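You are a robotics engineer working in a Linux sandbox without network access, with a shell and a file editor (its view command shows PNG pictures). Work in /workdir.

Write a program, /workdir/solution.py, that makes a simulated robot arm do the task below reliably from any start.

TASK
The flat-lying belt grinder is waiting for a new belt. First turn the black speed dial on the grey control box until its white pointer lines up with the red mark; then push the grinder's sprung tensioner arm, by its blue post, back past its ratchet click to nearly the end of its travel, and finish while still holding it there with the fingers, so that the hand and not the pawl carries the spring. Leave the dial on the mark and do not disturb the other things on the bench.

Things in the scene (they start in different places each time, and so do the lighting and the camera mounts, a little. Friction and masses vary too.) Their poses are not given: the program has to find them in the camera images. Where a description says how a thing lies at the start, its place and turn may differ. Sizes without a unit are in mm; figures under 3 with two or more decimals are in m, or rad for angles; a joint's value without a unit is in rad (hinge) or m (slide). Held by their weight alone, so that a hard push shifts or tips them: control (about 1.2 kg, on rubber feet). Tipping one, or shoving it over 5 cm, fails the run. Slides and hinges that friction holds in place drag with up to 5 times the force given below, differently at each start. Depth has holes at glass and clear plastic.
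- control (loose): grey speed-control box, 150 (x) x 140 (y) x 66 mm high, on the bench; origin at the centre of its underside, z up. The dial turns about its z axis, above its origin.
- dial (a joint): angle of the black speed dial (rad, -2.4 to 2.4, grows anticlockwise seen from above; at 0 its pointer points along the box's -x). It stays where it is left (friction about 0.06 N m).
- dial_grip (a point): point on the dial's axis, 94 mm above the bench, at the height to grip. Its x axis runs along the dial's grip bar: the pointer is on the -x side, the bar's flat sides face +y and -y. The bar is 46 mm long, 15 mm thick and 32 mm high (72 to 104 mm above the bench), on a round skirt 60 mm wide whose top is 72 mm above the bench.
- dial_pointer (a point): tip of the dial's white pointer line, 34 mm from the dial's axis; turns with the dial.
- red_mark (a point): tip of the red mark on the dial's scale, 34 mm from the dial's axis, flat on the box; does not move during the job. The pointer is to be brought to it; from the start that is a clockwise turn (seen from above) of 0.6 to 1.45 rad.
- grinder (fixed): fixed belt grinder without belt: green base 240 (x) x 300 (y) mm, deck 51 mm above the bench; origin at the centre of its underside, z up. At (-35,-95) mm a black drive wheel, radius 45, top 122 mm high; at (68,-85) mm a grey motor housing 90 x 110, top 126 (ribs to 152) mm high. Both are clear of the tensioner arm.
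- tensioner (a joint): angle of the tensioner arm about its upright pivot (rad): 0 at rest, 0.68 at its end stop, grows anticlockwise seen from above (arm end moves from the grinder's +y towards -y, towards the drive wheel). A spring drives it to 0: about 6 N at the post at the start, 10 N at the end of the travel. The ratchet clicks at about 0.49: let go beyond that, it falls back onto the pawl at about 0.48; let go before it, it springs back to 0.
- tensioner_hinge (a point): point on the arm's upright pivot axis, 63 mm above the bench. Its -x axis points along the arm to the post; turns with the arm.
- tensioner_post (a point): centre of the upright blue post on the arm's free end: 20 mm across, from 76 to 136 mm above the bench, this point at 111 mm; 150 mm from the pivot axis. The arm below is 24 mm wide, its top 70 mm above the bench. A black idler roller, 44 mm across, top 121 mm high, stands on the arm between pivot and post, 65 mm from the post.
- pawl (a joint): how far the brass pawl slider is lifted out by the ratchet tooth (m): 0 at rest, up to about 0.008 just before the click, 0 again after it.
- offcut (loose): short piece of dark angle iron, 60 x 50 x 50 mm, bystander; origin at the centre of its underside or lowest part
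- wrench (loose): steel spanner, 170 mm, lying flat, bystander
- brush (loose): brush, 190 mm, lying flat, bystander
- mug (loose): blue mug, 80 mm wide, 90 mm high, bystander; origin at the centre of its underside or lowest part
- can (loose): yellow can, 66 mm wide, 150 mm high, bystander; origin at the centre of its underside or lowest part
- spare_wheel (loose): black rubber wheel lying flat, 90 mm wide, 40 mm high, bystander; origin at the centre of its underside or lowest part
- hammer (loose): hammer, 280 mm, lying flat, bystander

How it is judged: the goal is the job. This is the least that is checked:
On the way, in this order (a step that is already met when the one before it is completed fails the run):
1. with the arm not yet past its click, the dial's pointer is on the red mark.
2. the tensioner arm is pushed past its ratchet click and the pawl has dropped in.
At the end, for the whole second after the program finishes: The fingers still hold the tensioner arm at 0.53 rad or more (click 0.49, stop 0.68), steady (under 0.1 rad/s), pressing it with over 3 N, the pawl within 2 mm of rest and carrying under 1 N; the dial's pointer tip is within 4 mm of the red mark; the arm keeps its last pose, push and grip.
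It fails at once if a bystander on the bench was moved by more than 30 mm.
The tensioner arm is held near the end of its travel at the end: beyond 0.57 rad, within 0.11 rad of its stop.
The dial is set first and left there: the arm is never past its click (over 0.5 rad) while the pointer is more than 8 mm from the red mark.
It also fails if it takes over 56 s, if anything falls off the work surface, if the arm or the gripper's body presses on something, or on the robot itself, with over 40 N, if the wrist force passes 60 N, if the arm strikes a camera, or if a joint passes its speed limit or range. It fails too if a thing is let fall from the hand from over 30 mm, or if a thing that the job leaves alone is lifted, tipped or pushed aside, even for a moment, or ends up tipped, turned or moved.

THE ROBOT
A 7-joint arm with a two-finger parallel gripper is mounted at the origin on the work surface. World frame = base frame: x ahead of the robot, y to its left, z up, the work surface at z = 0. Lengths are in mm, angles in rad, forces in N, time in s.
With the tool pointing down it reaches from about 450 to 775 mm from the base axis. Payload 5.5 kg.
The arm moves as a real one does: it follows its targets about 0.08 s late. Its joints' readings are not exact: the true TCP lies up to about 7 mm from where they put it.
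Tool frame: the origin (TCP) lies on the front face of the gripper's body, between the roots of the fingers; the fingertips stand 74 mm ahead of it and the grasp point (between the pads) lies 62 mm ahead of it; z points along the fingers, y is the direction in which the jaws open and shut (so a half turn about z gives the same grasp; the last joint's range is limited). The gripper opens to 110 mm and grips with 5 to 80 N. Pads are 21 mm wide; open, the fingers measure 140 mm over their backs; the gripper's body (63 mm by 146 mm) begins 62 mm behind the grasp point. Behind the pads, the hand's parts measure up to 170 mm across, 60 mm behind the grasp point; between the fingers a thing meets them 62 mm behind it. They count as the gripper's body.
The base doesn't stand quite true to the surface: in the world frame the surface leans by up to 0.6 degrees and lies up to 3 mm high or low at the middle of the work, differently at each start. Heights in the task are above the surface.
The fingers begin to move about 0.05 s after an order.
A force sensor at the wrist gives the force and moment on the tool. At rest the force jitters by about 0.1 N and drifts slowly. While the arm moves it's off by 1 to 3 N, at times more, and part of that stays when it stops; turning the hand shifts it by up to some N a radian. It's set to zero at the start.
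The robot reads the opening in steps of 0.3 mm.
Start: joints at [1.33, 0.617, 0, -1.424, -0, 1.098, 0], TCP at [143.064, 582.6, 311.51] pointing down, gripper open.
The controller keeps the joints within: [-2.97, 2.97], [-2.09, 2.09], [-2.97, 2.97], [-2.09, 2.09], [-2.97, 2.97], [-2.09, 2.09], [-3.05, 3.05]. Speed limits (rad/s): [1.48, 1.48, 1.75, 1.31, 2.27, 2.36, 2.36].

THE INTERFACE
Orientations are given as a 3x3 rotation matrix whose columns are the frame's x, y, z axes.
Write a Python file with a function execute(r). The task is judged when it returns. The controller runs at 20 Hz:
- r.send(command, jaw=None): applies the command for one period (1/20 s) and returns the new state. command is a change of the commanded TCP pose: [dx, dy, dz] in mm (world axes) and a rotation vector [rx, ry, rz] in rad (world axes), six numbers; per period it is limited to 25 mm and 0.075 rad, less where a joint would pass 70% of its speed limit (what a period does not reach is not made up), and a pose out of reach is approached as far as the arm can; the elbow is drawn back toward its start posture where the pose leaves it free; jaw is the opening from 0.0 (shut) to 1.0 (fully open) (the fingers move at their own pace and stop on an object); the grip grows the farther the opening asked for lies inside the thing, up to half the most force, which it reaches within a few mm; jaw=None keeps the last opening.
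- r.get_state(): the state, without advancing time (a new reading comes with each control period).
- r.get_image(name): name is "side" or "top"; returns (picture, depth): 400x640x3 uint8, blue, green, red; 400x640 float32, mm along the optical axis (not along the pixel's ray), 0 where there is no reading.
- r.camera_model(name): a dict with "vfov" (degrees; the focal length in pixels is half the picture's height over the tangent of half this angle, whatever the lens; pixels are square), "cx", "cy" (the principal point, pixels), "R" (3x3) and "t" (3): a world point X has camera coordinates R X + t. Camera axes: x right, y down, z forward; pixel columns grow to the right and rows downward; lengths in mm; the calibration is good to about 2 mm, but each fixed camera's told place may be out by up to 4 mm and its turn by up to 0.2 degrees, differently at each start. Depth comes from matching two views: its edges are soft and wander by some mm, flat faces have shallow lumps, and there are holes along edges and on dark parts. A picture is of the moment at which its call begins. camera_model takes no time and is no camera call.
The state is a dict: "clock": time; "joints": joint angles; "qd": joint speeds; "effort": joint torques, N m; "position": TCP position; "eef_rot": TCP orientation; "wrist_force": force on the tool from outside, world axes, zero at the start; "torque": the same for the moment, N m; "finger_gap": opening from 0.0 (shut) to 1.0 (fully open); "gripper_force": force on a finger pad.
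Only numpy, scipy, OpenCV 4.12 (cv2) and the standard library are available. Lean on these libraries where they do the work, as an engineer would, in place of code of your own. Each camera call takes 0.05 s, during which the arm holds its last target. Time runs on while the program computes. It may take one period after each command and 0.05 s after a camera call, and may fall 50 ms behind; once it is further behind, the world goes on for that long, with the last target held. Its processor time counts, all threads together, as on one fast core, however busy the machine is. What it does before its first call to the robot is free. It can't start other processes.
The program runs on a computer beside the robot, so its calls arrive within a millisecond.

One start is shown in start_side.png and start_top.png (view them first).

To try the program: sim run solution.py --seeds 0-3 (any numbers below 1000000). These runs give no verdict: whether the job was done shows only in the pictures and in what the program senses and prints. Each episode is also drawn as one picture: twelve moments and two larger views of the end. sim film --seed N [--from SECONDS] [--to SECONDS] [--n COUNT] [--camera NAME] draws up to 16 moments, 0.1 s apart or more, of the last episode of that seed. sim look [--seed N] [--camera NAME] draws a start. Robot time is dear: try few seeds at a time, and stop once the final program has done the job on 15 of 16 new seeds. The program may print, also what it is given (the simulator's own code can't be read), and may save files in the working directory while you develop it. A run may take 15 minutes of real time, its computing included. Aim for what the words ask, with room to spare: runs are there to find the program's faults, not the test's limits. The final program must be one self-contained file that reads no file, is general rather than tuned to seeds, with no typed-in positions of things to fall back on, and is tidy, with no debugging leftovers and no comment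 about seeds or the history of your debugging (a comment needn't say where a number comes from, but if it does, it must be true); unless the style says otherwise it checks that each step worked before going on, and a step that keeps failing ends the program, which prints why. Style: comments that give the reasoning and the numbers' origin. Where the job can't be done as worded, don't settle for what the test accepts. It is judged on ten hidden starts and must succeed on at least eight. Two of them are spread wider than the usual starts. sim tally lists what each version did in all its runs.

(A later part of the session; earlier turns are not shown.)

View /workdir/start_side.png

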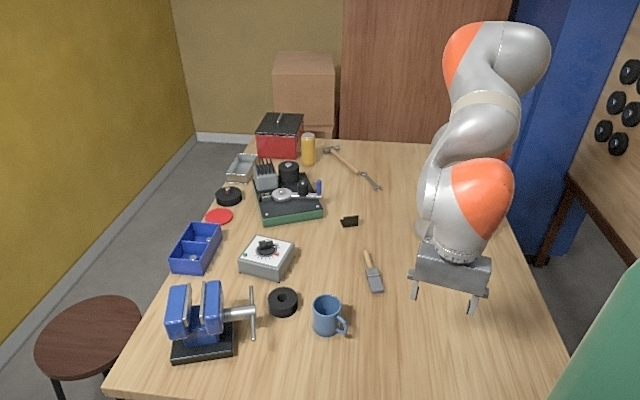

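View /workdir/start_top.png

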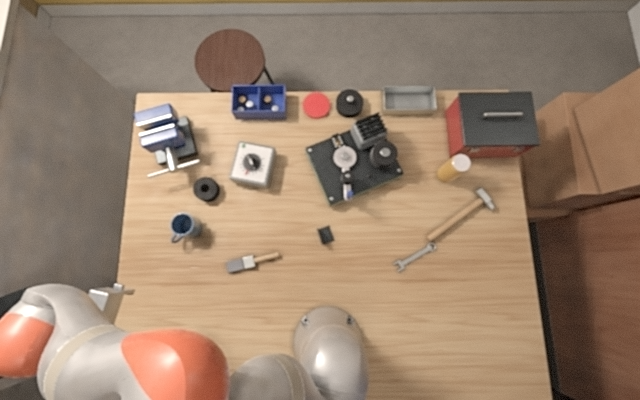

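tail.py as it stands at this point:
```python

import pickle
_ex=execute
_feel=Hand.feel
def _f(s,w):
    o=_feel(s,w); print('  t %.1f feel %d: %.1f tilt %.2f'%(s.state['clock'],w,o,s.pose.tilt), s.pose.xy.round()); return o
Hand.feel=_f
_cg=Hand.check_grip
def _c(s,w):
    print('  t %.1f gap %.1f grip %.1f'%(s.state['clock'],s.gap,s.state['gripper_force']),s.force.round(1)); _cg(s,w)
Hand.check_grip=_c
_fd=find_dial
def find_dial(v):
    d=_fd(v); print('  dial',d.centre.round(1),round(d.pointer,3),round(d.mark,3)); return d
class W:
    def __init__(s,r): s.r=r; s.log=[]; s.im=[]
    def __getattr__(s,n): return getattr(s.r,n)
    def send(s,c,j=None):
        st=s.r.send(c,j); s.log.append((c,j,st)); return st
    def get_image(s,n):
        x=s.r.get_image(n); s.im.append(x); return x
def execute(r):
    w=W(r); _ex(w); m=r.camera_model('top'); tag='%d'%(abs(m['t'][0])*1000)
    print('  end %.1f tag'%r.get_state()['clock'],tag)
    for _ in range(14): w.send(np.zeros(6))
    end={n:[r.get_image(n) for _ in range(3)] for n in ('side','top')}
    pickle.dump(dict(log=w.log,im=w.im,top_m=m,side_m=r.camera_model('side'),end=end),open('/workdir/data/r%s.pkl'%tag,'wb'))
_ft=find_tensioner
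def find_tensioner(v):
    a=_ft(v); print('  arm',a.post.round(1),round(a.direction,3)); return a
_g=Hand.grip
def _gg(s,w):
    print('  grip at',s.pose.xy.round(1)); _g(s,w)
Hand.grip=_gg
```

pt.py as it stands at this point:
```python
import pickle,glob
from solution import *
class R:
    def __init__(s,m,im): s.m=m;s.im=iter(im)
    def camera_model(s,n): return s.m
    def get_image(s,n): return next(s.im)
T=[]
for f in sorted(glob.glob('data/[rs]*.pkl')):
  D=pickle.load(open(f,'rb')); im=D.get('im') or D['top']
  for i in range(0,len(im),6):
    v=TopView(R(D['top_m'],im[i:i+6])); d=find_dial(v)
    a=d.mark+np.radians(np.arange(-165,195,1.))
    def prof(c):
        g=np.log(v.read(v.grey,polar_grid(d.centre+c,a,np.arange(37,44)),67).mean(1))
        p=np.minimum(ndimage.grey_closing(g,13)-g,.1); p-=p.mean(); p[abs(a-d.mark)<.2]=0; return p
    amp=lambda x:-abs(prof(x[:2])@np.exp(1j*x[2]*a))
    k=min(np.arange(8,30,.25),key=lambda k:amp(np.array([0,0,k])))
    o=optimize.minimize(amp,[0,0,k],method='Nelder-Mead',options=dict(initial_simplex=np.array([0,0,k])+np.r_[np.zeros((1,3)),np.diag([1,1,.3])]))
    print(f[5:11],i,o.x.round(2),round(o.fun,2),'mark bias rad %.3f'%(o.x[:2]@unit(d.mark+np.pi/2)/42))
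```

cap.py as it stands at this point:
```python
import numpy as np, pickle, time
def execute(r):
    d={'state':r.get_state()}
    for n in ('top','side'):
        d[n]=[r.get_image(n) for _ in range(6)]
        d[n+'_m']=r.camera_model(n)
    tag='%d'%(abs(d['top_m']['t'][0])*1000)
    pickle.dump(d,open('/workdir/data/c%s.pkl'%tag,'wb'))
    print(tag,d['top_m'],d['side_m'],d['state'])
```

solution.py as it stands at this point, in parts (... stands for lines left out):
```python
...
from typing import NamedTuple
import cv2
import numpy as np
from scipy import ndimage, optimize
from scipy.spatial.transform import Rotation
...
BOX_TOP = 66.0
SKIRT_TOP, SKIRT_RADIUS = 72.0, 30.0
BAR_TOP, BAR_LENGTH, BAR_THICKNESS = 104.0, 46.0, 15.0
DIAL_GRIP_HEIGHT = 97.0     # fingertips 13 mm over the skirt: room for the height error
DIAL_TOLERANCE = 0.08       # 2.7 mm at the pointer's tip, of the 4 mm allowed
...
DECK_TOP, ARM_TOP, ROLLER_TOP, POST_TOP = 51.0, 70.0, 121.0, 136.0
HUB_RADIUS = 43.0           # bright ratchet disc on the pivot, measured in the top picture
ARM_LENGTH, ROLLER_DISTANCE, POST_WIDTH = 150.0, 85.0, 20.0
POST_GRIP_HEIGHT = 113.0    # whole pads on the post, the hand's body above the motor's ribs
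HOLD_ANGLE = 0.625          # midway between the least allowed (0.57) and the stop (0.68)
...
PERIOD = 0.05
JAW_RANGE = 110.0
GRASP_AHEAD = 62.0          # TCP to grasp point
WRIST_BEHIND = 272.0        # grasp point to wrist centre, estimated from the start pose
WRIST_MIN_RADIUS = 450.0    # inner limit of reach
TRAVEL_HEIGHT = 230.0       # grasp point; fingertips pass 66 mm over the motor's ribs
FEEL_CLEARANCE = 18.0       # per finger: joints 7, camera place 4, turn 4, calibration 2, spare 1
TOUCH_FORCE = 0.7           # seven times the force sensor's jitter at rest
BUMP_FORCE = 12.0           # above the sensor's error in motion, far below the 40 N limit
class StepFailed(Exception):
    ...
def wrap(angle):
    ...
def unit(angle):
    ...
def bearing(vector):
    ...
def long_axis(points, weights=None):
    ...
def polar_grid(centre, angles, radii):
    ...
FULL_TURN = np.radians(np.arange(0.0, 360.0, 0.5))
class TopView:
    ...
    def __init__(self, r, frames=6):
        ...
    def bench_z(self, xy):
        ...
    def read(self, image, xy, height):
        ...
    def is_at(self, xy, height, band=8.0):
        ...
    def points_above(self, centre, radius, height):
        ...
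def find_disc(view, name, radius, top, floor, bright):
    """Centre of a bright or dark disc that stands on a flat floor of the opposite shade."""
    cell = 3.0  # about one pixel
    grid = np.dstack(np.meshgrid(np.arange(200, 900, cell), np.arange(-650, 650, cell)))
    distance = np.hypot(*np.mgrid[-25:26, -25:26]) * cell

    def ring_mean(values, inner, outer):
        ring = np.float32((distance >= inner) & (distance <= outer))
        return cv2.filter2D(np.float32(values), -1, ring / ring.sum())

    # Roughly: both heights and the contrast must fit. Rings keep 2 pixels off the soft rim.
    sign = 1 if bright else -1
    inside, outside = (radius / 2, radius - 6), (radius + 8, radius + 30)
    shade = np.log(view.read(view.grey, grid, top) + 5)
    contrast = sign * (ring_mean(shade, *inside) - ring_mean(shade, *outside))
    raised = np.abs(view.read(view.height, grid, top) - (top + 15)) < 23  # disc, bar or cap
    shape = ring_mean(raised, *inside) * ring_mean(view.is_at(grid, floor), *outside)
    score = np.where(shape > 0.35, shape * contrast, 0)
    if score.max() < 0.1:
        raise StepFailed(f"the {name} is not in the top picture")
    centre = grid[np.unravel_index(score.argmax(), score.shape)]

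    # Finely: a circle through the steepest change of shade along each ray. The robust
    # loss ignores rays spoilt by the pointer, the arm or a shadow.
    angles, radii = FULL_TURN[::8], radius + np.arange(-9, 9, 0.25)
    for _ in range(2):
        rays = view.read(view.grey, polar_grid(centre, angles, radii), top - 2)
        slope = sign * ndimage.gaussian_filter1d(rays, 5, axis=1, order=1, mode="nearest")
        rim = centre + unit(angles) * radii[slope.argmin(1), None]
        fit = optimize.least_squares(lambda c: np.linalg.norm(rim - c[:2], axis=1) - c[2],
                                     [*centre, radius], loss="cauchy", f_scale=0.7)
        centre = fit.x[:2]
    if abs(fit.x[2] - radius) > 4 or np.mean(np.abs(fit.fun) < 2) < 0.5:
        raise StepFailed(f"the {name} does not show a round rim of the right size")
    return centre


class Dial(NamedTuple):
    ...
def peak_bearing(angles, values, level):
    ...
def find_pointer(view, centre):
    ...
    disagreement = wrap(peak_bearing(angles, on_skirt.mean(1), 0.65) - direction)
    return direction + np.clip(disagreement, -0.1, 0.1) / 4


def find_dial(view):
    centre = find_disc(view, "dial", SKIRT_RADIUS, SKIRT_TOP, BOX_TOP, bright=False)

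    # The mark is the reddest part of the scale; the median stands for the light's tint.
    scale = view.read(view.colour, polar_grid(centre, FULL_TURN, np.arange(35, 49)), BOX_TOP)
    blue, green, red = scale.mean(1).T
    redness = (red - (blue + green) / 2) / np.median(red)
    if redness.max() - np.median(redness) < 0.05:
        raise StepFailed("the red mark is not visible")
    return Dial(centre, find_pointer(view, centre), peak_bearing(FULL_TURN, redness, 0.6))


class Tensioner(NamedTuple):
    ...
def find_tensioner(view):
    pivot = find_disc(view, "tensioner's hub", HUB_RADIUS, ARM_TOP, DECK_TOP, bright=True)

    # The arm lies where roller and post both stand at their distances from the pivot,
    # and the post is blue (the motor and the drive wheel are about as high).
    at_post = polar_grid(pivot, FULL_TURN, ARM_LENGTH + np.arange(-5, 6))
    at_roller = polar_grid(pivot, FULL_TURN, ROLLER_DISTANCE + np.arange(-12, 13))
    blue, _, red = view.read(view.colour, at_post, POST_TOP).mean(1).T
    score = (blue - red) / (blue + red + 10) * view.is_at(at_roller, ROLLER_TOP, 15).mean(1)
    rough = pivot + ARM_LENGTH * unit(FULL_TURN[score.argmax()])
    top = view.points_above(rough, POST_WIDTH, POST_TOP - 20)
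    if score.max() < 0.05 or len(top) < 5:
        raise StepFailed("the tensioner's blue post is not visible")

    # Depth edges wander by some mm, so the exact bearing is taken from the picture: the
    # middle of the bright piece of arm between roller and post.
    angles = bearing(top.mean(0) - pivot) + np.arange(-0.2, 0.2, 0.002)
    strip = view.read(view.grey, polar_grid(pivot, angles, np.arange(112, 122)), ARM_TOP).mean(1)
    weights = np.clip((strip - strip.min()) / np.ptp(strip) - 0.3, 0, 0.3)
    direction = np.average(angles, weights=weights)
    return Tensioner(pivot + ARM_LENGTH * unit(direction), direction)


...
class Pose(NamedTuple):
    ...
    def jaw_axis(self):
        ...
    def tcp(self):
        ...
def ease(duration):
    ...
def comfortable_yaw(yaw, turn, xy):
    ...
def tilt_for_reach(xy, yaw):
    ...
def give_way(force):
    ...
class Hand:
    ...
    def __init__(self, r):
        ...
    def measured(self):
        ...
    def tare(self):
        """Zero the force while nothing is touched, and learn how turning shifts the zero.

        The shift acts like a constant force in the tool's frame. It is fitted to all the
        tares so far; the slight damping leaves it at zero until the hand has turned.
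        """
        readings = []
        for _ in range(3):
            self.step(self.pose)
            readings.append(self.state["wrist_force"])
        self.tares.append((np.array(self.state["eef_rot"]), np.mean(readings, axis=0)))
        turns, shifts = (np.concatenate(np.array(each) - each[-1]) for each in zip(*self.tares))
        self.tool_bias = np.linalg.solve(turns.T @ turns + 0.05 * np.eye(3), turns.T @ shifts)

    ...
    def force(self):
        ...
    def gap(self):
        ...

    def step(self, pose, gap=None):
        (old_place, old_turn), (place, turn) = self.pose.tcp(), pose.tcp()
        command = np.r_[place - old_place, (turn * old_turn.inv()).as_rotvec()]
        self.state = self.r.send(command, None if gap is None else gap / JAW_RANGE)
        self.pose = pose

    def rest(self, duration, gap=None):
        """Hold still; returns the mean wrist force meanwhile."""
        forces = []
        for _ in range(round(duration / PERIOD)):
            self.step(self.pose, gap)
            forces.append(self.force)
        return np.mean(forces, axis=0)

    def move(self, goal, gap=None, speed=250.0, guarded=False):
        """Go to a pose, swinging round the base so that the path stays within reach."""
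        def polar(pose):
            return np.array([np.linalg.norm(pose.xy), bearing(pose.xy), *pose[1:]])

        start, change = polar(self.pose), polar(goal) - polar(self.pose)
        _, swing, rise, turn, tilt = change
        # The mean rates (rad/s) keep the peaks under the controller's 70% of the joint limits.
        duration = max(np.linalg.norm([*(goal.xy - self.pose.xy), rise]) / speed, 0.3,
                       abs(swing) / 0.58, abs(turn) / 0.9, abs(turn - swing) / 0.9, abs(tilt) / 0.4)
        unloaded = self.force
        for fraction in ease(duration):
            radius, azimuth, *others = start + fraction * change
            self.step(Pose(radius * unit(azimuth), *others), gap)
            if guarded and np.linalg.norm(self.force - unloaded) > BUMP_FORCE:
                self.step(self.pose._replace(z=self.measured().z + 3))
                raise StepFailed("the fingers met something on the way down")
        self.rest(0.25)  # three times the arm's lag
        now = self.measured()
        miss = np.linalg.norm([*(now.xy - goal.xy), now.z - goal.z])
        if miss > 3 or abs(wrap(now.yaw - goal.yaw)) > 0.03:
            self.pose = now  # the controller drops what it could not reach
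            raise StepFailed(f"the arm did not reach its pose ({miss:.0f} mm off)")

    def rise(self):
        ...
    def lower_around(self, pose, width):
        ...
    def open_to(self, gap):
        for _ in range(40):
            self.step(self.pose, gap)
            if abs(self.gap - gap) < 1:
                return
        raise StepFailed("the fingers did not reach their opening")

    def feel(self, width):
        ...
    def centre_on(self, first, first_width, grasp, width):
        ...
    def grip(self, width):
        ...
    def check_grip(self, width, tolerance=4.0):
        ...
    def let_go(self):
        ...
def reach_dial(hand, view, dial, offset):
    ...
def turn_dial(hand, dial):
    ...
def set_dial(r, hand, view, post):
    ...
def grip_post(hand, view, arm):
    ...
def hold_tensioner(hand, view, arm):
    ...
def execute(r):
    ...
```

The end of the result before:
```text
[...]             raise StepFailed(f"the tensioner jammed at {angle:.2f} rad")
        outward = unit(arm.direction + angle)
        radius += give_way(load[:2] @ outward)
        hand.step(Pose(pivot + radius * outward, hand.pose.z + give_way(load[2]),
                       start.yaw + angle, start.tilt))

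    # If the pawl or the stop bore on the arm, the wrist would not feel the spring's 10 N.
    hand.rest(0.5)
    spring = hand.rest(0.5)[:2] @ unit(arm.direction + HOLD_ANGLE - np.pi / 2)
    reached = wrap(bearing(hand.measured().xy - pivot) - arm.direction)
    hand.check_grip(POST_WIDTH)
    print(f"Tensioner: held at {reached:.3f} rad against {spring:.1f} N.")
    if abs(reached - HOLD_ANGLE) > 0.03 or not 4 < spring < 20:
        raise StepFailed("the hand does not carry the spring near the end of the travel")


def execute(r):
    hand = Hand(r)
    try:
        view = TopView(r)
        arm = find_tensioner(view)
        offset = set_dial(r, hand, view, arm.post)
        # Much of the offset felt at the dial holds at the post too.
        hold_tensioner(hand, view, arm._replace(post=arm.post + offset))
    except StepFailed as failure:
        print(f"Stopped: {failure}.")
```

```bash
cd /workdir; sed 's/^        hold_tensioner(hand, view, arm._replace.*/        hand.centre_on=lambda f,w,*a:(hand.lower_around(f,w),1\/0); grip_post(hand,view,arm._replace(post=arm.post + offset))/' solution.py | cat - tail.py > dev.py; sim run dev.py --seeds 204-205 | tee out.txt; set -- $(grep -o 'tag [0-9]*' out.txt | cut -d' ' -f2); python3 - $1 $2 <<'E'
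import pickle,sys,numpy as np,cv2
np.set_printoptions(suppress=True,linewidth=200)
D=pickle.load(open('data/r%s.pkl'%sys.argv[1],'rb'))
for c,j,s in D['log'][-60::3]: print(round(s['clock'],2),s['joints'].round(2),(s['qd']/[1.48,1.48,1.75,1.31,2.27,2.36,2.36]).round(2))
D=pickle.load(open('data/r%s.pkl'%sys.argv[2],'rb'))
cv2.imwrite('o.png',np.vstack([cv2.resize(np.mean([a for a,b in D['im'][i:i+6]],0).astype('u1')[90:290,120:540],None,fx=4,fy=4,interpolation=2) for i in (0,6)]))
E
```

View /workdir/o.png

```text
seed 204: stopped at 19.13 s: the program stopped with an error, or used up its computing time (19.13 s, 0.13 s of it while the program computed)
  peaks (forces smoothed over 0.04 s; joint_speed as a share of its limit): {'wrist_N': 5.76, 'joint_speed': 0.52}
  printed:
    Traceback (most recent call last):
      File "/workdir/dev.py", line 563, in execute
        w=W(r); _ex(w); m=r.camera_model('top'); tag='%d'%(abs(m['t'][0])*1000)
                ~~~^^^
      File "/workdir/dev.py", line 536, in execute
        offset = set_dial(r, hand, view, arm.post)
      File "/workdir/dev.py", line 463, in set_dial
        turn_dial(hand, dial)
        ~~~~~~~~~^^^^^^^^^^^^
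      File "/workdir/dev.py", line 453, in turn_dial
        hand.check_grip(BAR_THICKNESS, tolerance=1.0)  # 1 mm over a 21 mm pad is a skew of 0.05 rad
        ~~~~~~~~~~~~~~~^^^^^^^^^^^^^^^^^^^^^^^^^^^^^^
    TypeError: _c() got an unexpected keyword argument 'tolerance'
      arm [513.1 236.9] 2.77
      dial [ 620.1 -156.7] -2.465 2.609
      t 9.7 feel 46: -1.4 tilt 0.00 [ 620. -157.]
      t 14.6 feel 15: -3.2 tilt 0.00 [ 619. -158.]
      grip at [ 621.2 -160. ]
      t 16.5 gap 15.4 grip 38.4 [-2.   2.3  1.9]
seed 205: stopped at 17.76 s: the program stopped with an error, or used up its computing time (17.76 s, 0.11 s of it while the program computed)
  peaks (forces smoothed over 0.04 s; joint_speed as a share of its limit): {'wrist_N': 7.11, 'joint_speed': 0.5}
  printed:
    Traceback (most recent call last):
      File "/workdir/dev.py", line 563, in execute
        w=W(r); _ex(w); m=r.camera_model('top'); tag='%d'%(abs(m['t'][0])*1000)
                ~~~^^^
      File "/workdir/dev.py", line 536, in execute
        offset = set_dial(r, hand, view, arm.post)
      File "/workdir/dev.py", line 463, in set_dial
        turn_dial(hand, dial)
        ~~~~~~~~~^^^^^^^^^^^^
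      File "/workdir/dev.py", line 453, in turn_dial
        hand.check_grip(BAR_THICKNESS, tolerance=1.0)  # 1 mm over a 21 mm pad is a skew of 0.05 rad
        ~~~~~~~~~~~~~~~^^^^^^^^^^^^^^^^^^^^^^^^^^^^^^
    TypeError: _c() got an unexpected keyword argument 'tolerance'
      arm [377.5 240.3] 3.104
      dial [ 550.3 -213.1] -2.233 3.026
      t 9.2 feel 46: -5.3 tilt 0.00 [ 550. -213.]
      t 13.5 feel 15: -7.6 tilt 0.00 [ 547. -217.]
      grip at [ 553.4 -221.8]
      t 15.4 gap 15.4 grip 38.0 [-2.3  1.8  2.2]
seed 204 drawn, picture: /workdir/pics/film_30_204.png
seed 205 drawn, picture: /workdir/pics/film_30_205.png
2 run
Traceback (most recent call last):
  File "<stdin>", line 3, in <module>
IndexError: list index out of range
```

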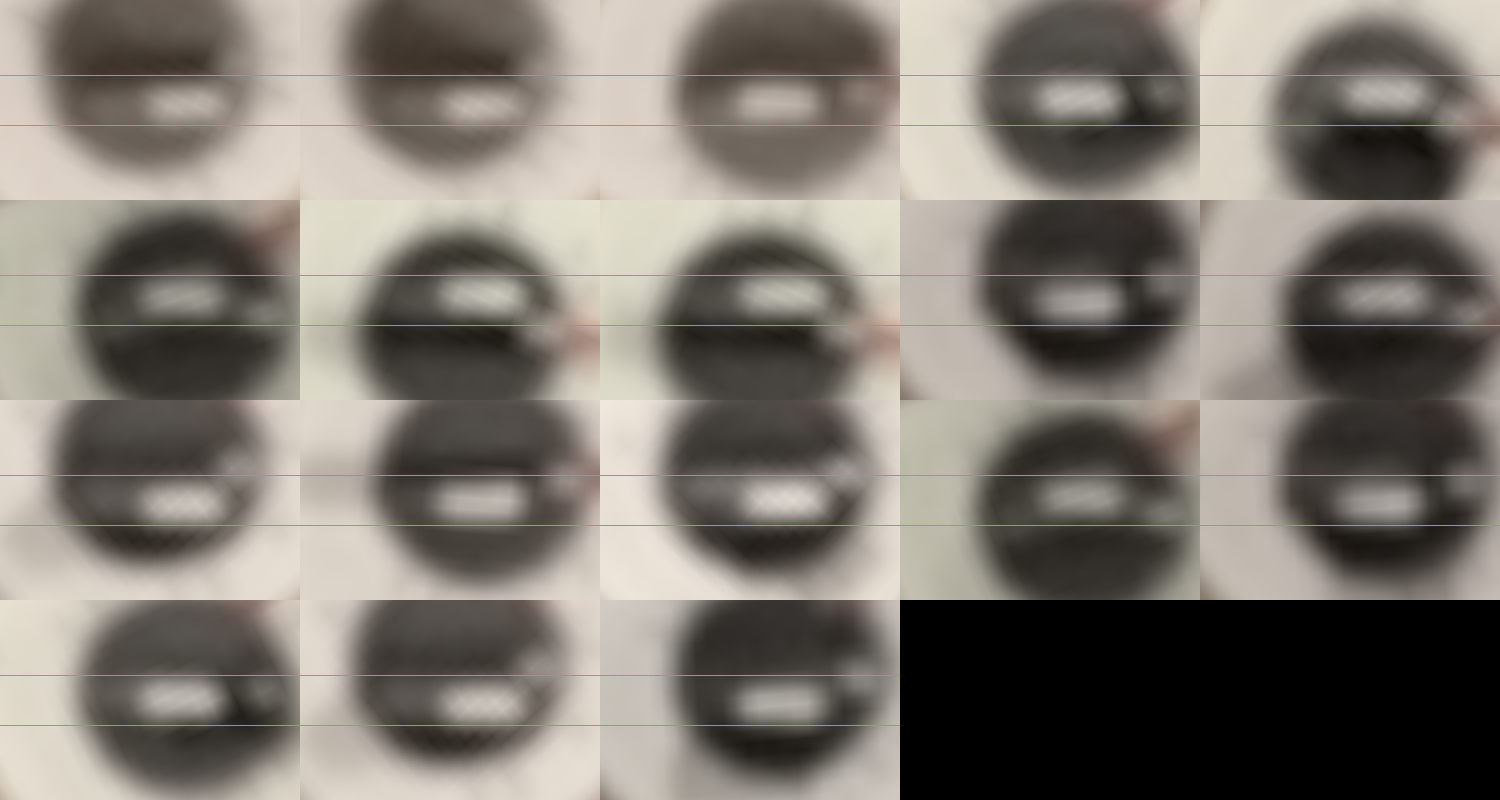

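```bash
cd /workdir; sed -i 's/def _c(s,w):/def _c(s,w,**k):/; s/_cg(s,w)$/_cg(s,w,**k)/' tail.py; cat solution.py tail.py > dev.py; sim run dev.py --seeds 205 | tee out.txt; set -- $(grep -o 'tag [0-9]*' out.txt | cut -d' ' -f2); python3 - $1 <<'E'
import pickle,sys,glob,numpy as np,cv2
from solution import *
D=pickle.load(open('data/r%s.pkl'%sys.argv[1],'rb'))
cv2.imwrite('o.png',np.vstack([cv2.resize(np.mean([a for a,b in D['im'][i:i+6]],0).astype('u1')[110:250,200:480],None,fx=5,fy=5,interpolation=2) for i in (0,6)]))
class R:
    def __init__(s,m,im): s.m=m;s.im=iter(im)
    def camera_model(s,n): return s.m
    def get_image(s,n): return next(s.im)
src=open('solution.py').read().replace("    if score.max() < 0.1:","    print('   ',name[:4],'score %.2f shape %.2f'%(score.max(),shape.flat[score.argmax()]),'second %.2f'%score[np.linalg.norm(grid-grid[np.unravel_index(score.argmax(), score.shape)],axis=2)>60].max(),end='')\n    if score.max() < 0.1:").replace("    if abs(fit.x[2]","    print(' r %.1f in %.2f'%(fit.x[2],np.mean(np.abs(fit.fun) < 2)),end='')\n    if abs(fit.x[2]").replace("    if score.max() < 0.05 or","    print('  post %.2f'%score.max(),len(top),end='')\n    if score.max() < 0.05 or")
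exec(src)
for f in sorted(glob.glob('data/[rs]*.pkl')):
  D=pickle.load(open(f,'rb')); im=D.get('im') or D['top']
  for i in range(0,len(im),6):
    print(f[5:11],i,end='')
    view=TopView(R(D['top_m'],im[i:i+6])); centre=find_disc(view, "dial", SKIRT_RADIUS, SKIRT_TOP, BOX_TOP, bright=False)
    blue, green, red = view.read(view.colour, polar_grid(centre, FULL_TURN, np.arange(35, 49)), BOX_TOP).mean(1).T
    x=(red - (blue + green) / 2) / np.median(red); x-=np.median(x)
    print(' red %.3f other %.3f @%.3f'%(x.max(),x[abs(wrap(FULL_TURN-FULL_TURN[x.argmax()]))>.35].max(),peak_bearing(FULL_TURN,x,.6)),end='')
    if i==0: find_tensioner(view)
    print()
E
```

View /workdir/o.png

```text
seed 205: ran (23.51 s, 0.11 s of it while the program computed)
  peaks (forces smoothed over 0.04 s; joint_speed as a share of its limit): {'wrist_N': 7.11, 'joint_speed': 0.5}
  printed:
      arm [377.5 240.3] 3.104
      dial [ 550.3 -213.1] -2.233 3.026
      t 9.2 feel 46: -5.3 tilt 0.00 [ 550. -213.]
      t 13.5 feel 15: -7.6 tilt 0.00 [ 547. -217.]
      grip at [ 553.4 -221.8]
      t 15.4 gap 15.4 grip 38.0 [-2.3  1.8  2.2]
      t 17.8 gap 14.9 grip 39.4 [ 1.1  1.9 -1.1]
    Stopped: the red mark is not visible.
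      end 21.2 tag 51367
seed 205 drawn, picture: /workdir/pics/film_31_205.png
1 run
r30966 0    dial score 0.76 shape 1.00 second 0.00 r 33.6 in 0.97 red 0.055 other 0.010 @3.007    tens score 0.64 shape 0.73 second 0.00 r 42.1 in 0.87  post 0.15 23
r30966 6    dial score 0.78 shape 1.00 second 0.00 r 33.1 in 0.96 red 0.055 other 0.012 @3.002
r30966 12    dial score 0.80 shape 1.00 second 0.00 r 33.3 in 0.98 red 0.052 other 0.015 @3.009
r36358 0    dial score 1.05 shape 1.00 second 0.00 r 32.3 in 0.96 red 0.077 other 0.018 @2.607    tens score 0.66 shape 0.77 second 0.00 r 42.1 in 0.91  post 0.13 25
r36358 6    dial score 1.10 shape 1.00 second 0.00 r 32.4 in 0.89 red 0.075 other 0.018 @2.608
r51367 0    dial score 1.25 shape 1.00 second 0.00 r 32.9 in 0.97 red 0.058 other 0.008 @3.026    tens score 0.68 shape 0.75 second 0.00 r 42.1 in 0.94  post 0.13 25
r51367 6    dial score 1.20 shape 1.00 second 0.00 r 32.5 in 0.92 red 0.035 other 0.004 @3.040
r52359 0    dial score 1.13 shape 1.00 second 0.00 r 32.7 in 0.94 red 0.103 other 0.019 @2.701    tens score 0.57 shape 0.77 second 0.00 r 41.6 in 0.91  post 0.14 22
r52359 6    dial score 1.04 shape 1.00 second 0.00 r 31.9 in 0.93 red 0.100 other 0.019 @2.701
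r52359 12    dial score 1.03 shape 1.00 second 0.00 r 31.9 in 0.94 red 0.100 other 0.018 @2.703
r73668 0    dial score 1.28 shape 1.00 second 0.00 r 32.9 in 1.00 red 0.069 other 0.015 @2.005    tens score 0.61 shape 0.72 second 0.00 r 41.9 in 0.90  post 0.08 25
r73668 6    dial score 1.24 shape 1.00 second 0.00 r 32.4 in 0.93 red 0.065 other 0.014 @2.022
r7385. 0    dial score 0.94 shape 1.00 second 0.00 r 32.9 in 0.96 red 0.089 other 0.021 @3.101    tens score 0.62 shape 0.74 second 0.00 r 42.4 in 0.89  post 0.16 26
r7385. 6    dial score 1.01 shape 0.99 second 0.00 r 32.8 in 0.94 red 0.086 other 0.020 @3.110
s0.pkl 0    dial score 1.08 shape 1.00 second 0.00 r 32.1 in 0.96 red 0.084 other 0.013 @2.888    tens score 0.58 shape 0.70 second 0.00 r 42.5 in 0.93  post 0.15 26
s1.pkl 0    dial score 1.13 shape 1.00 second 0.00 r 32.7 in 0.94 red 0.103 other 0.019 @2.701    tens score 0.57 shape 0.77 second 0.00 r 41.6 in 0.91  post 0.14 22
s2.pkl 0    dial score 1.29 shape 1.00 second 0.00 r 32.7 in 1.00 red 0.068 other 0.014 @2.012    tens score 0.61 shape 0.73 second 0.00 r 41.8 in 0.90  post 0.08 25
s3.pkl 0    dial score 1.05 shape 1.00 second 0.00 r 32.1 in 0.93 red 0.076 other 0.018 @2.616    tens score 0.67 shape 0.77 second 0.00 r 42.1 in 0.91  post 0.13 24
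s4.pkl 0    dial score 0.94 shape 1.00 second 0.00 r 32.9 in 0.94 red 0.088 other 0.019 @3.100    tens score 0.63 shape 0.75 second 0.00 r 42.5 in 0.88  post 0.16 24
s5.pkl 0    dial score 1.23 shape 1.00 second 0.00 r 32.7 in 0.92 red 0.090 other 0.015 @2.200    tens score 0.67 shape 0.75 second 0.00 r 42.0 in 0.93  post 0.17 27
```

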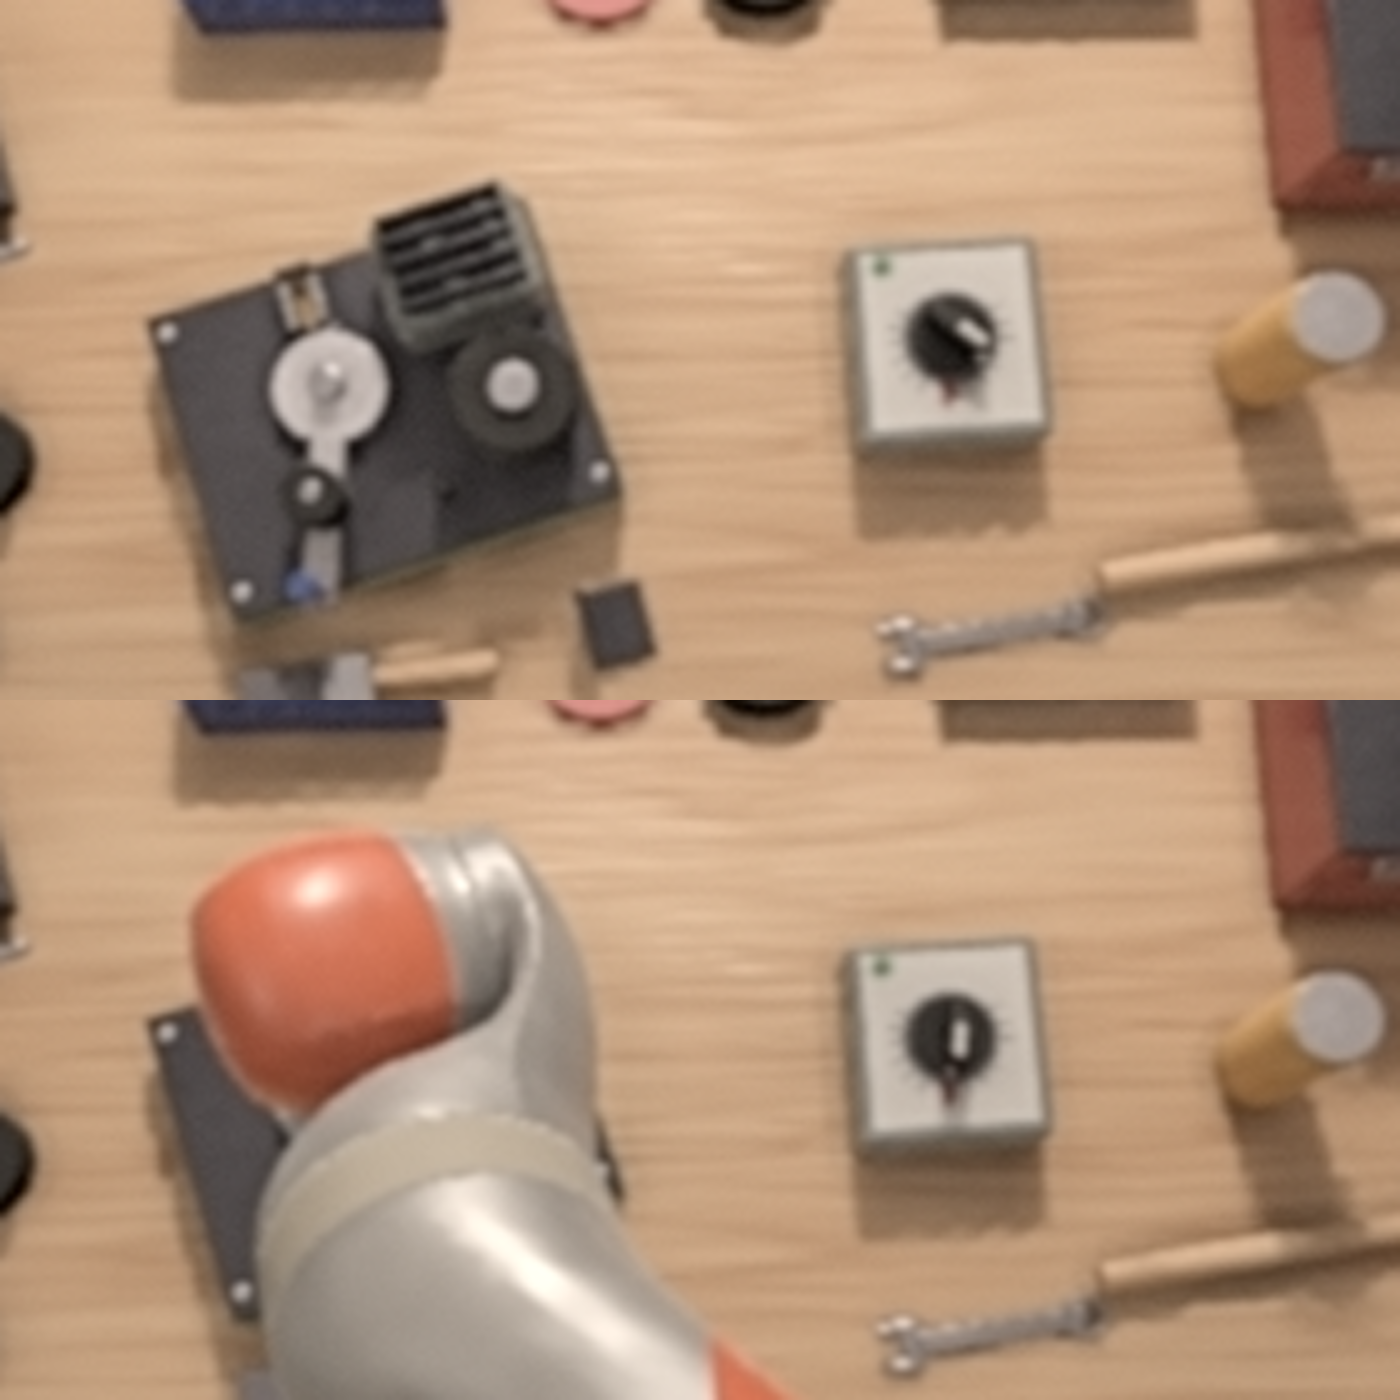

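```bash
cd /workdir; python3 - <<'E'
s=open('solution.py').read()
def rep(a,b):
    global s
    assert s.count(a)==1,a
    s=s.replace(a,b)
rep("    # The mark is the reddest part of the scale; the median stands for the light's tint.\n","""    # The mark is the reddest part of the scale. A colour ratio holds up in the bar's shadow,
    # and judging it against the rest of the scale allows for the light's tint.
""")
rep("""    redness = (red - (blue + green) / 2) / np.median(red)
    if redness.max() - np.median(redness) < 0.05:
        raise StepFailed("the red mark is not visible")
    return Dial(centre, find_pointer(view, centre), peak_bearing(FULL_TURN, redness, 0.6))""",
"""    redness = red / (blue + green + red)
    redness -= np.median(redness)
    mark = peak_bearing(FULL_TURN, np.maximum(redness, 0), 0.6)
    if redness[np.abs(wrap(FULL_TURN - mark)) > 0.35].max() > 0.6 * redness.max():
        raise StepFailed("no single red mark stands out on the scale")
    return Dial(centre, find_pointer(view, centre), mark)""")
rep("    if abs(fit.x[2] - radius) > 4 or np.mean(np.abs(fit.fun) < 2) < 0.5:","    if abs(fit.x[2] - radius) > 2.5 * cell or np.mean(np.abs(fit.fun) < 2) < 0.5:")
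rep("""    # and the post is blue (the motor and the drive wheel are about as high).""","""    # and the post is bluer than the grey hub (motor and drive wheel are about as high).""")
rep("""    blue, _, red = view.read(view.colour, at_post, POST_TOP).mean(1).T
    score = (blue - red) / (blue + red + 10) * view.is_at(at_roller, ROLLER_TOP, 15).mean(1)
""","""    at_hub = polar_grid(pivot, FULL_TURN, HUB_RADIUS - np.arange(10, 20))
    blue, _, red = cv2.split(view.colour)
    blueness = (blue - red) / (blue + red + 10)
    tint = view.read(blueness, at_hub, ARM_TOP).mean()
    score = ((view.read(blueness, at_post, POST_TOP).mean(1) - tint)
             * view.is_at(at_roller, ROLLER_TOP, 15).mean(1)
             * view.is_at(at_post, POST_TOP, 20).any(1))
""")
rep("score.max() < 0.05 or","score.max() < 0.04 or")
rep("""    # middle of the bright piece of arm between roller and post.
    angles = bearing(top.mean(0) - pivot) + np.arange(-0.2, 0.2, 0.002)""","""    # middle of the bright piece of arm between roller and post. A shadow can spoil that,
    # so the correction is capped at 0.03 rad (4.5 mm at the post).
    by_depth = bearing(top.mean(0) - pivot)
    angles = by_depth + np.arange(-0.2, 0.2, 0.002)""")
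rep("    direction = np.average(angles, weights=weights)","    direction = np.clip(np.average(angles, weights=weights), by_depth - 0.03, by_depth + 0.03)")
rep("""        _, swing, rise, turn, tilt = change
        # The mean rates (rad/s) keep the peaks under the controller's 70% of the joint limits.
        duration = max(np.linalg.norm([*(goal.xy - self.pose.xy), rise]) / speed, 0.3,
                       abs(swing) / 0.58, abs(turn) / 0.9, abs(turn - swing) / 0.9, abs(tilt) / 0.4)""",
"""        reach, swing, rise, turn, tilt = change
        # Mean rates for base, wrist and elbow whose peaks stay under the controller's cap
        # of 70% of the joint limits. Reaching out and tilting both work the elbow.
        duration = max(0.3, np.linalg.norm([*(goal.xy - self.pose.xy), rise]) / speed,
                       abs(swing) / 0.58, abs(turn) / 0.9, abs(turn - swing) / 0.9,
                       (abs(reach) + WRIST_BEHIND * abs(tilt)) / 110)""")
rep("""    def rest(self, duration, gap=None):""","    def rest(self, duration):")
rep("""            self.step(self.pose, gap)
            forces""","""            self.step(self.pose)
            forces""")
open('solution.py','w').write(s)
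E
cat > pm.py <<'E'
import pickle,glob
class R:
    def __init__(s,m,im): s.m=m;s.im=iter(im)
    def camera_model(s,n): return s.m
    def get_image(s,n): return next(s.im)
exec(open('solution.py').read().replace("    if score.max() < 0.04 or","    print('  post %.2f other %.2f'%(score.max(),score[abs(wrap(FULL_TURN-FULL_TURN[score.argmax()]))>.3].max()),len(top),end='')\n    if score.max() < 0.04 or").replace("    if redness[np","    print(' red %.3f other %.2f mark %.3f'%(redness.max(),redness[np.abs(wrap(FULL_TURN - mark)) > 0.35].max()/redness.max(),mark),end='')\n    if redness[np").replace("    return Tensioner(","    print(' corr %.3f'%(np.average(angles, weights=weights)-by_depth),end='')\n    return Tensioner(").replace("    if abs(fit.x[2]","    print(' [%.2f %.1f %.2f]'%(score.max(),fit.x[2],np.mean(np.abs(fit.fun) < 2)),end='')\n    if abs(fit.x[2]"))
for f in sorted(glob.glob('data/[crs]*.pkl')):
  D=pickle.load(open(f,'rb')); im=D.get('im') or D['top']
  for i in range(0,len(im),6):
    print(f[5:11],i,end='')
    v=TopView(R(D['top_m'],im[i:i+6])); d=find_dial(v); print(' d %.2f'%wrap(d.pointer-d.mark),end='')
    if i==0: print(' ',find_tensioner(v).post.round(),d.centre.round(),end='')
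    print()
E
sed -i "s/for n in ('top','side')/for n in ('top',)/; /print/d" cap.py; sim run cap.py --seeds 300-319 >/dev/null; python3 pm.py
```

```text
c10473 0 [1.11 32.3 0.92] red 0.031 other 0.13 mark -3.134 d 1.08 [0.79 42.4 0.86]  post 0.16 other 0.01 27 corr 0.013  [ 438. -108.] [654. 295.]
c12187 0 [1.17 31.3 0.89] red 0.030 other 0.12 mark 2.293 d 1.04 [0.56 41.8 0.93]  post 0.21 other 0.01 27 corr -0.016  [398. 230.] [ 660. -165.]
c14374 0 [0.84 33.1 0.97] red 0.026 other 0.14 mark 2.741 d 1.14 [0.45 41.9 0.89]  post 0.18 other -0.00 23 corr -0.022  [446. -19.] [618. 243.]
c16104 0 [1.02 32.3 0.93] red 0.034 other 0.14 mark 2.363 d 1.12 [0.38 43.1 0.93]  post 0.11 other -0.00 28 corr -0.044  [434. 307.] [ 595. -346.]
c31071 0 [1.16 32.7 0.98] red 0.039 other 0.12 mark 2.291 d 1.20 [0.59 43.4 0.92]  post 0.06 other -0.00 25 corr 0.021  [ 413. -248.] [542.  79.]
c33234 0 [1.17 32.0 0.94] red 0.035 other 0.16 mark 2.863 d 0.93 [0.56 41.9 0.89]  post 0.21 other 0.00 30 corr -0.030  [ 493. -161.] [704.  77.]
c35618 0 [0.89 33.2 0.96] red 0.035 other 0.17 mark 2.841 d 0.70 [0.54 41.8 0.91]  post 0.14 other 0.00 26 corr -0.016  [502. 227.] [ 538. -314.]
c35813 0 [0.96 33.2 0.97] red 0.035 other 0.12 mark 2.741 d 1.09 [0.50 41.9 0.92]  post 0.07 other -0.00 26 corr 0.025  [ 439. -194.] [608.  88.]
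c38189 0 [0.78 33.4 0.97] red 0.026 other 0.15 mark 2.883 d 0.84 [0.57 41.5 0.88]  post 0.17 other 0.00 26 corr -0.003  [390. 217.] [ 625. -211.]
c39746 0 [1.08 32.8 0.97] red 0.039 other 0.18 mark -3.033 d 0.94 [0.70 42.9 0.89]  post 0.21 other 0.01 27 corr -0.019  [432. 176.] [ 478. -198.]
c40168 0 [0.82 33.3 0.93] red 0.032 other 0.13 mark 3.026 d 1.11 [0.68 42.3 0.90]  post 0.16 other 0.00 25 corr 0.008  [504. 208.] [ 622. -203.]
c46480 0 [0.85 32.8 0.96] red 0.031 other 0.18 mark 2.247 d 1.04 [0.48 41.7 0.93]  post 0.12 other -0.00 27 corr -0.051  [381. 235.] [ 574. -109.]
c46618 0 [1.07 32.6 0.98] red 0.033 other 0.12 mark 2.875 d 0.93 [0.61 41.8 0.90]  post 0.19 other 0.01 23 corr 0.004  [534. 232.] [ 634. -264.]
c46755 0 [1.01 32.0 0.93] red 0.029 other 0.14 mark 2.952 d 0.88 [0.62 42.4 0.91]  post 0.16 other 0.02 22 corr 0.000  [ 412. -101.] [493. 252.]
c48233 0 [0.98 33.0 0.92] red 0.031 other 0.16 mark 2.489 d 1.23 [0.58 41.9 0.84]  post 0.16 other -0.00 24 corr -0.028  [524.   2.] [680. 226.]
c49460 0 [1.10 32.3 0.92] red 0.037 other 0.10 mark -3.125 d 0.98 [0.59 41.9 0.84]  post 0.20 other 0.02 29 corr -0.018  [409. 327.] [ 477. -191.]
c52817 0 [0.69 34.0 0.99] red 0.034 other 0.14 mark 2.949 d 1.18 [0.49 41.2 0.91]  post 0.13 other -0.00 24 corr 0.015  [ 429. -137.] [499. 209.]
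c53478 0 [1.00 32.4 0.92] red 0.034 other 0.14 mark 2.784 d 0.80 [0.56 41.7 0.91]  post 0.15 other -0.00 27 corr -0.007  [ 498. -106.] [636. 173.]
c55978 0 [0.76 33.5 0.98] red 0.029 other 0.18 mark 2.876 d 1.07 [0.47 41.8 0.98]  post 0.13 other -0.00 22 corr -0.025  [536. 237.] [ 639. -255.]
c9415. 0 [1.09 33.0 0.96] red 0.040 other 0.17 mark 2.590 d 1.09 [0.59 42.1 0.92]  post 0.19 other 0.00 27 corr 0.006  [450. -98.] [622. 261.]
r30966 0 [0.76 33.6 0.97] red 0.022 other 0.10 mark 3.010 d 1.19 [0.64 42.1 0.87]  post 0.18 other -0.00 23 corr -0.002  [420. 300.] [ 586. -174.]
r30966 6 [0.78 33.1 0.96] red 0.022 other 0.16 mark 3.002 d 1.19
r30966 12 [0.80 33.3 0.98] red 0.019 other 0.18 mark 2.996 d 0.01
r36358 0 [1.05 32.3 0.96] red 0.028 other 0.15 mark 2.622 d 0.99 [0.66 42.1 0.91]  post 0.16 other 0.00 25 corr -0.021  [455. -94.] [622. 115.]
r36358 6 [1.10 32.4 0.89] red 0.030 other 0.16 mark 2.623 d -0.01
r51367 0 [1.25 32.9 0.97] red 0.032 other 0.23 mark 3.065 d 0.98 [0.68 42.1 0.94]  post 0.17 other 0.01 25 corr -0.009  [377. 240.] [ 550. -213.]
r51367 6 [1.20 32.5 0.92] red 0.036 other 0.08 mark 3.087 d -0.06
r52359 0 [1.13 32.7 0.94] red 0.037 other 0.16 mark 2.714 d 0.76 [0.57 41.6 0.91]  post 0.17 other 0.03 22 corr -0.000  [465. -58.] [528. 304.]
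r52359 6 [1.04 31.9 0.93] red 0.034 other 0.16 mark 2.713 d 0.01
r52359 12 [1.03 31.9 0.94] red 0.034 other 0.16 mark 2.715 d -0.01
r73668 0 [1.28 32.9 1.00] red 0.026 other 0.11 mark 2.012 d 1.07 [0.61 41.9 0.90]  post 0.11 other 0.01 25 corr -0.028  [373. 319.] [ 619. -238.]
r73668 6 [1.24 32.4 0.93] red 0.027 other 0.13 mark 2.028 d -0.04
r7385. 0 [0.94 32.9 0.96] red 0.033 other 0.10 mark 3.099 d 0.83 [0.62 42.4 0.89]  post 0.20 other 0.02 26 corr -0.010  [478. 223.] [ 592. -202.]
r7385. 6 [1.01 32.8 0.94] red 0.033 other 0.11 mark 3.108 d -0.03
s0.pkl 0 [1.08 32.1 0.96] red 0.032 other 0.10 mark 2.893 d 1.05 [0.58 42.5 0.93]  post 0.19 other 0.02 26 corr -0.024  [389. 317.] [567. -67.]
s1.pkl 0 [1.13 32.7 0.94] red 0.037 other 0.16 mark 2.714 d 0.76 [0.57 41.6 0.91]  post 0.17 other 0.03 22 corr -0.000  [465. -58.] [528. 304.]
s2.pkl 0 [1.29 32.7 1.00] red 0.026 other 0.11 mark 2.018 d 1.07 [0.61 41.8 0.90]  post 0.11 other 0.01 25 corr -0.028  [373. 319.] [ 619. -238.]
s3.pkl 0 [1.05 32.1 0.93] red 0.029 other 0.14 mark 2.631 d 0.98 [0.67 42.1 0.91]  post 0.16 other 0.00 24 corr -0.024  [455. -94.] [622. 116.]
s4.pkl 0 [0.94 32.9 0.94] red 0.033 other 0.10 mark 3.099 d 0.83 [0.63 42.5 0.88]  post 0.20 other 0.02 24 corr -0.003  [478. 223.] [ 592. -202.]
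s5.pkl 0 [1.23 32.7 0.92] red 0.031 other 0.11 mark 2.209 d 0.88 [0.67 42.0 0.93]  post 0.19 other 0.01 27 corr -0.026  [400. 194.] [ 550. -273.]
```

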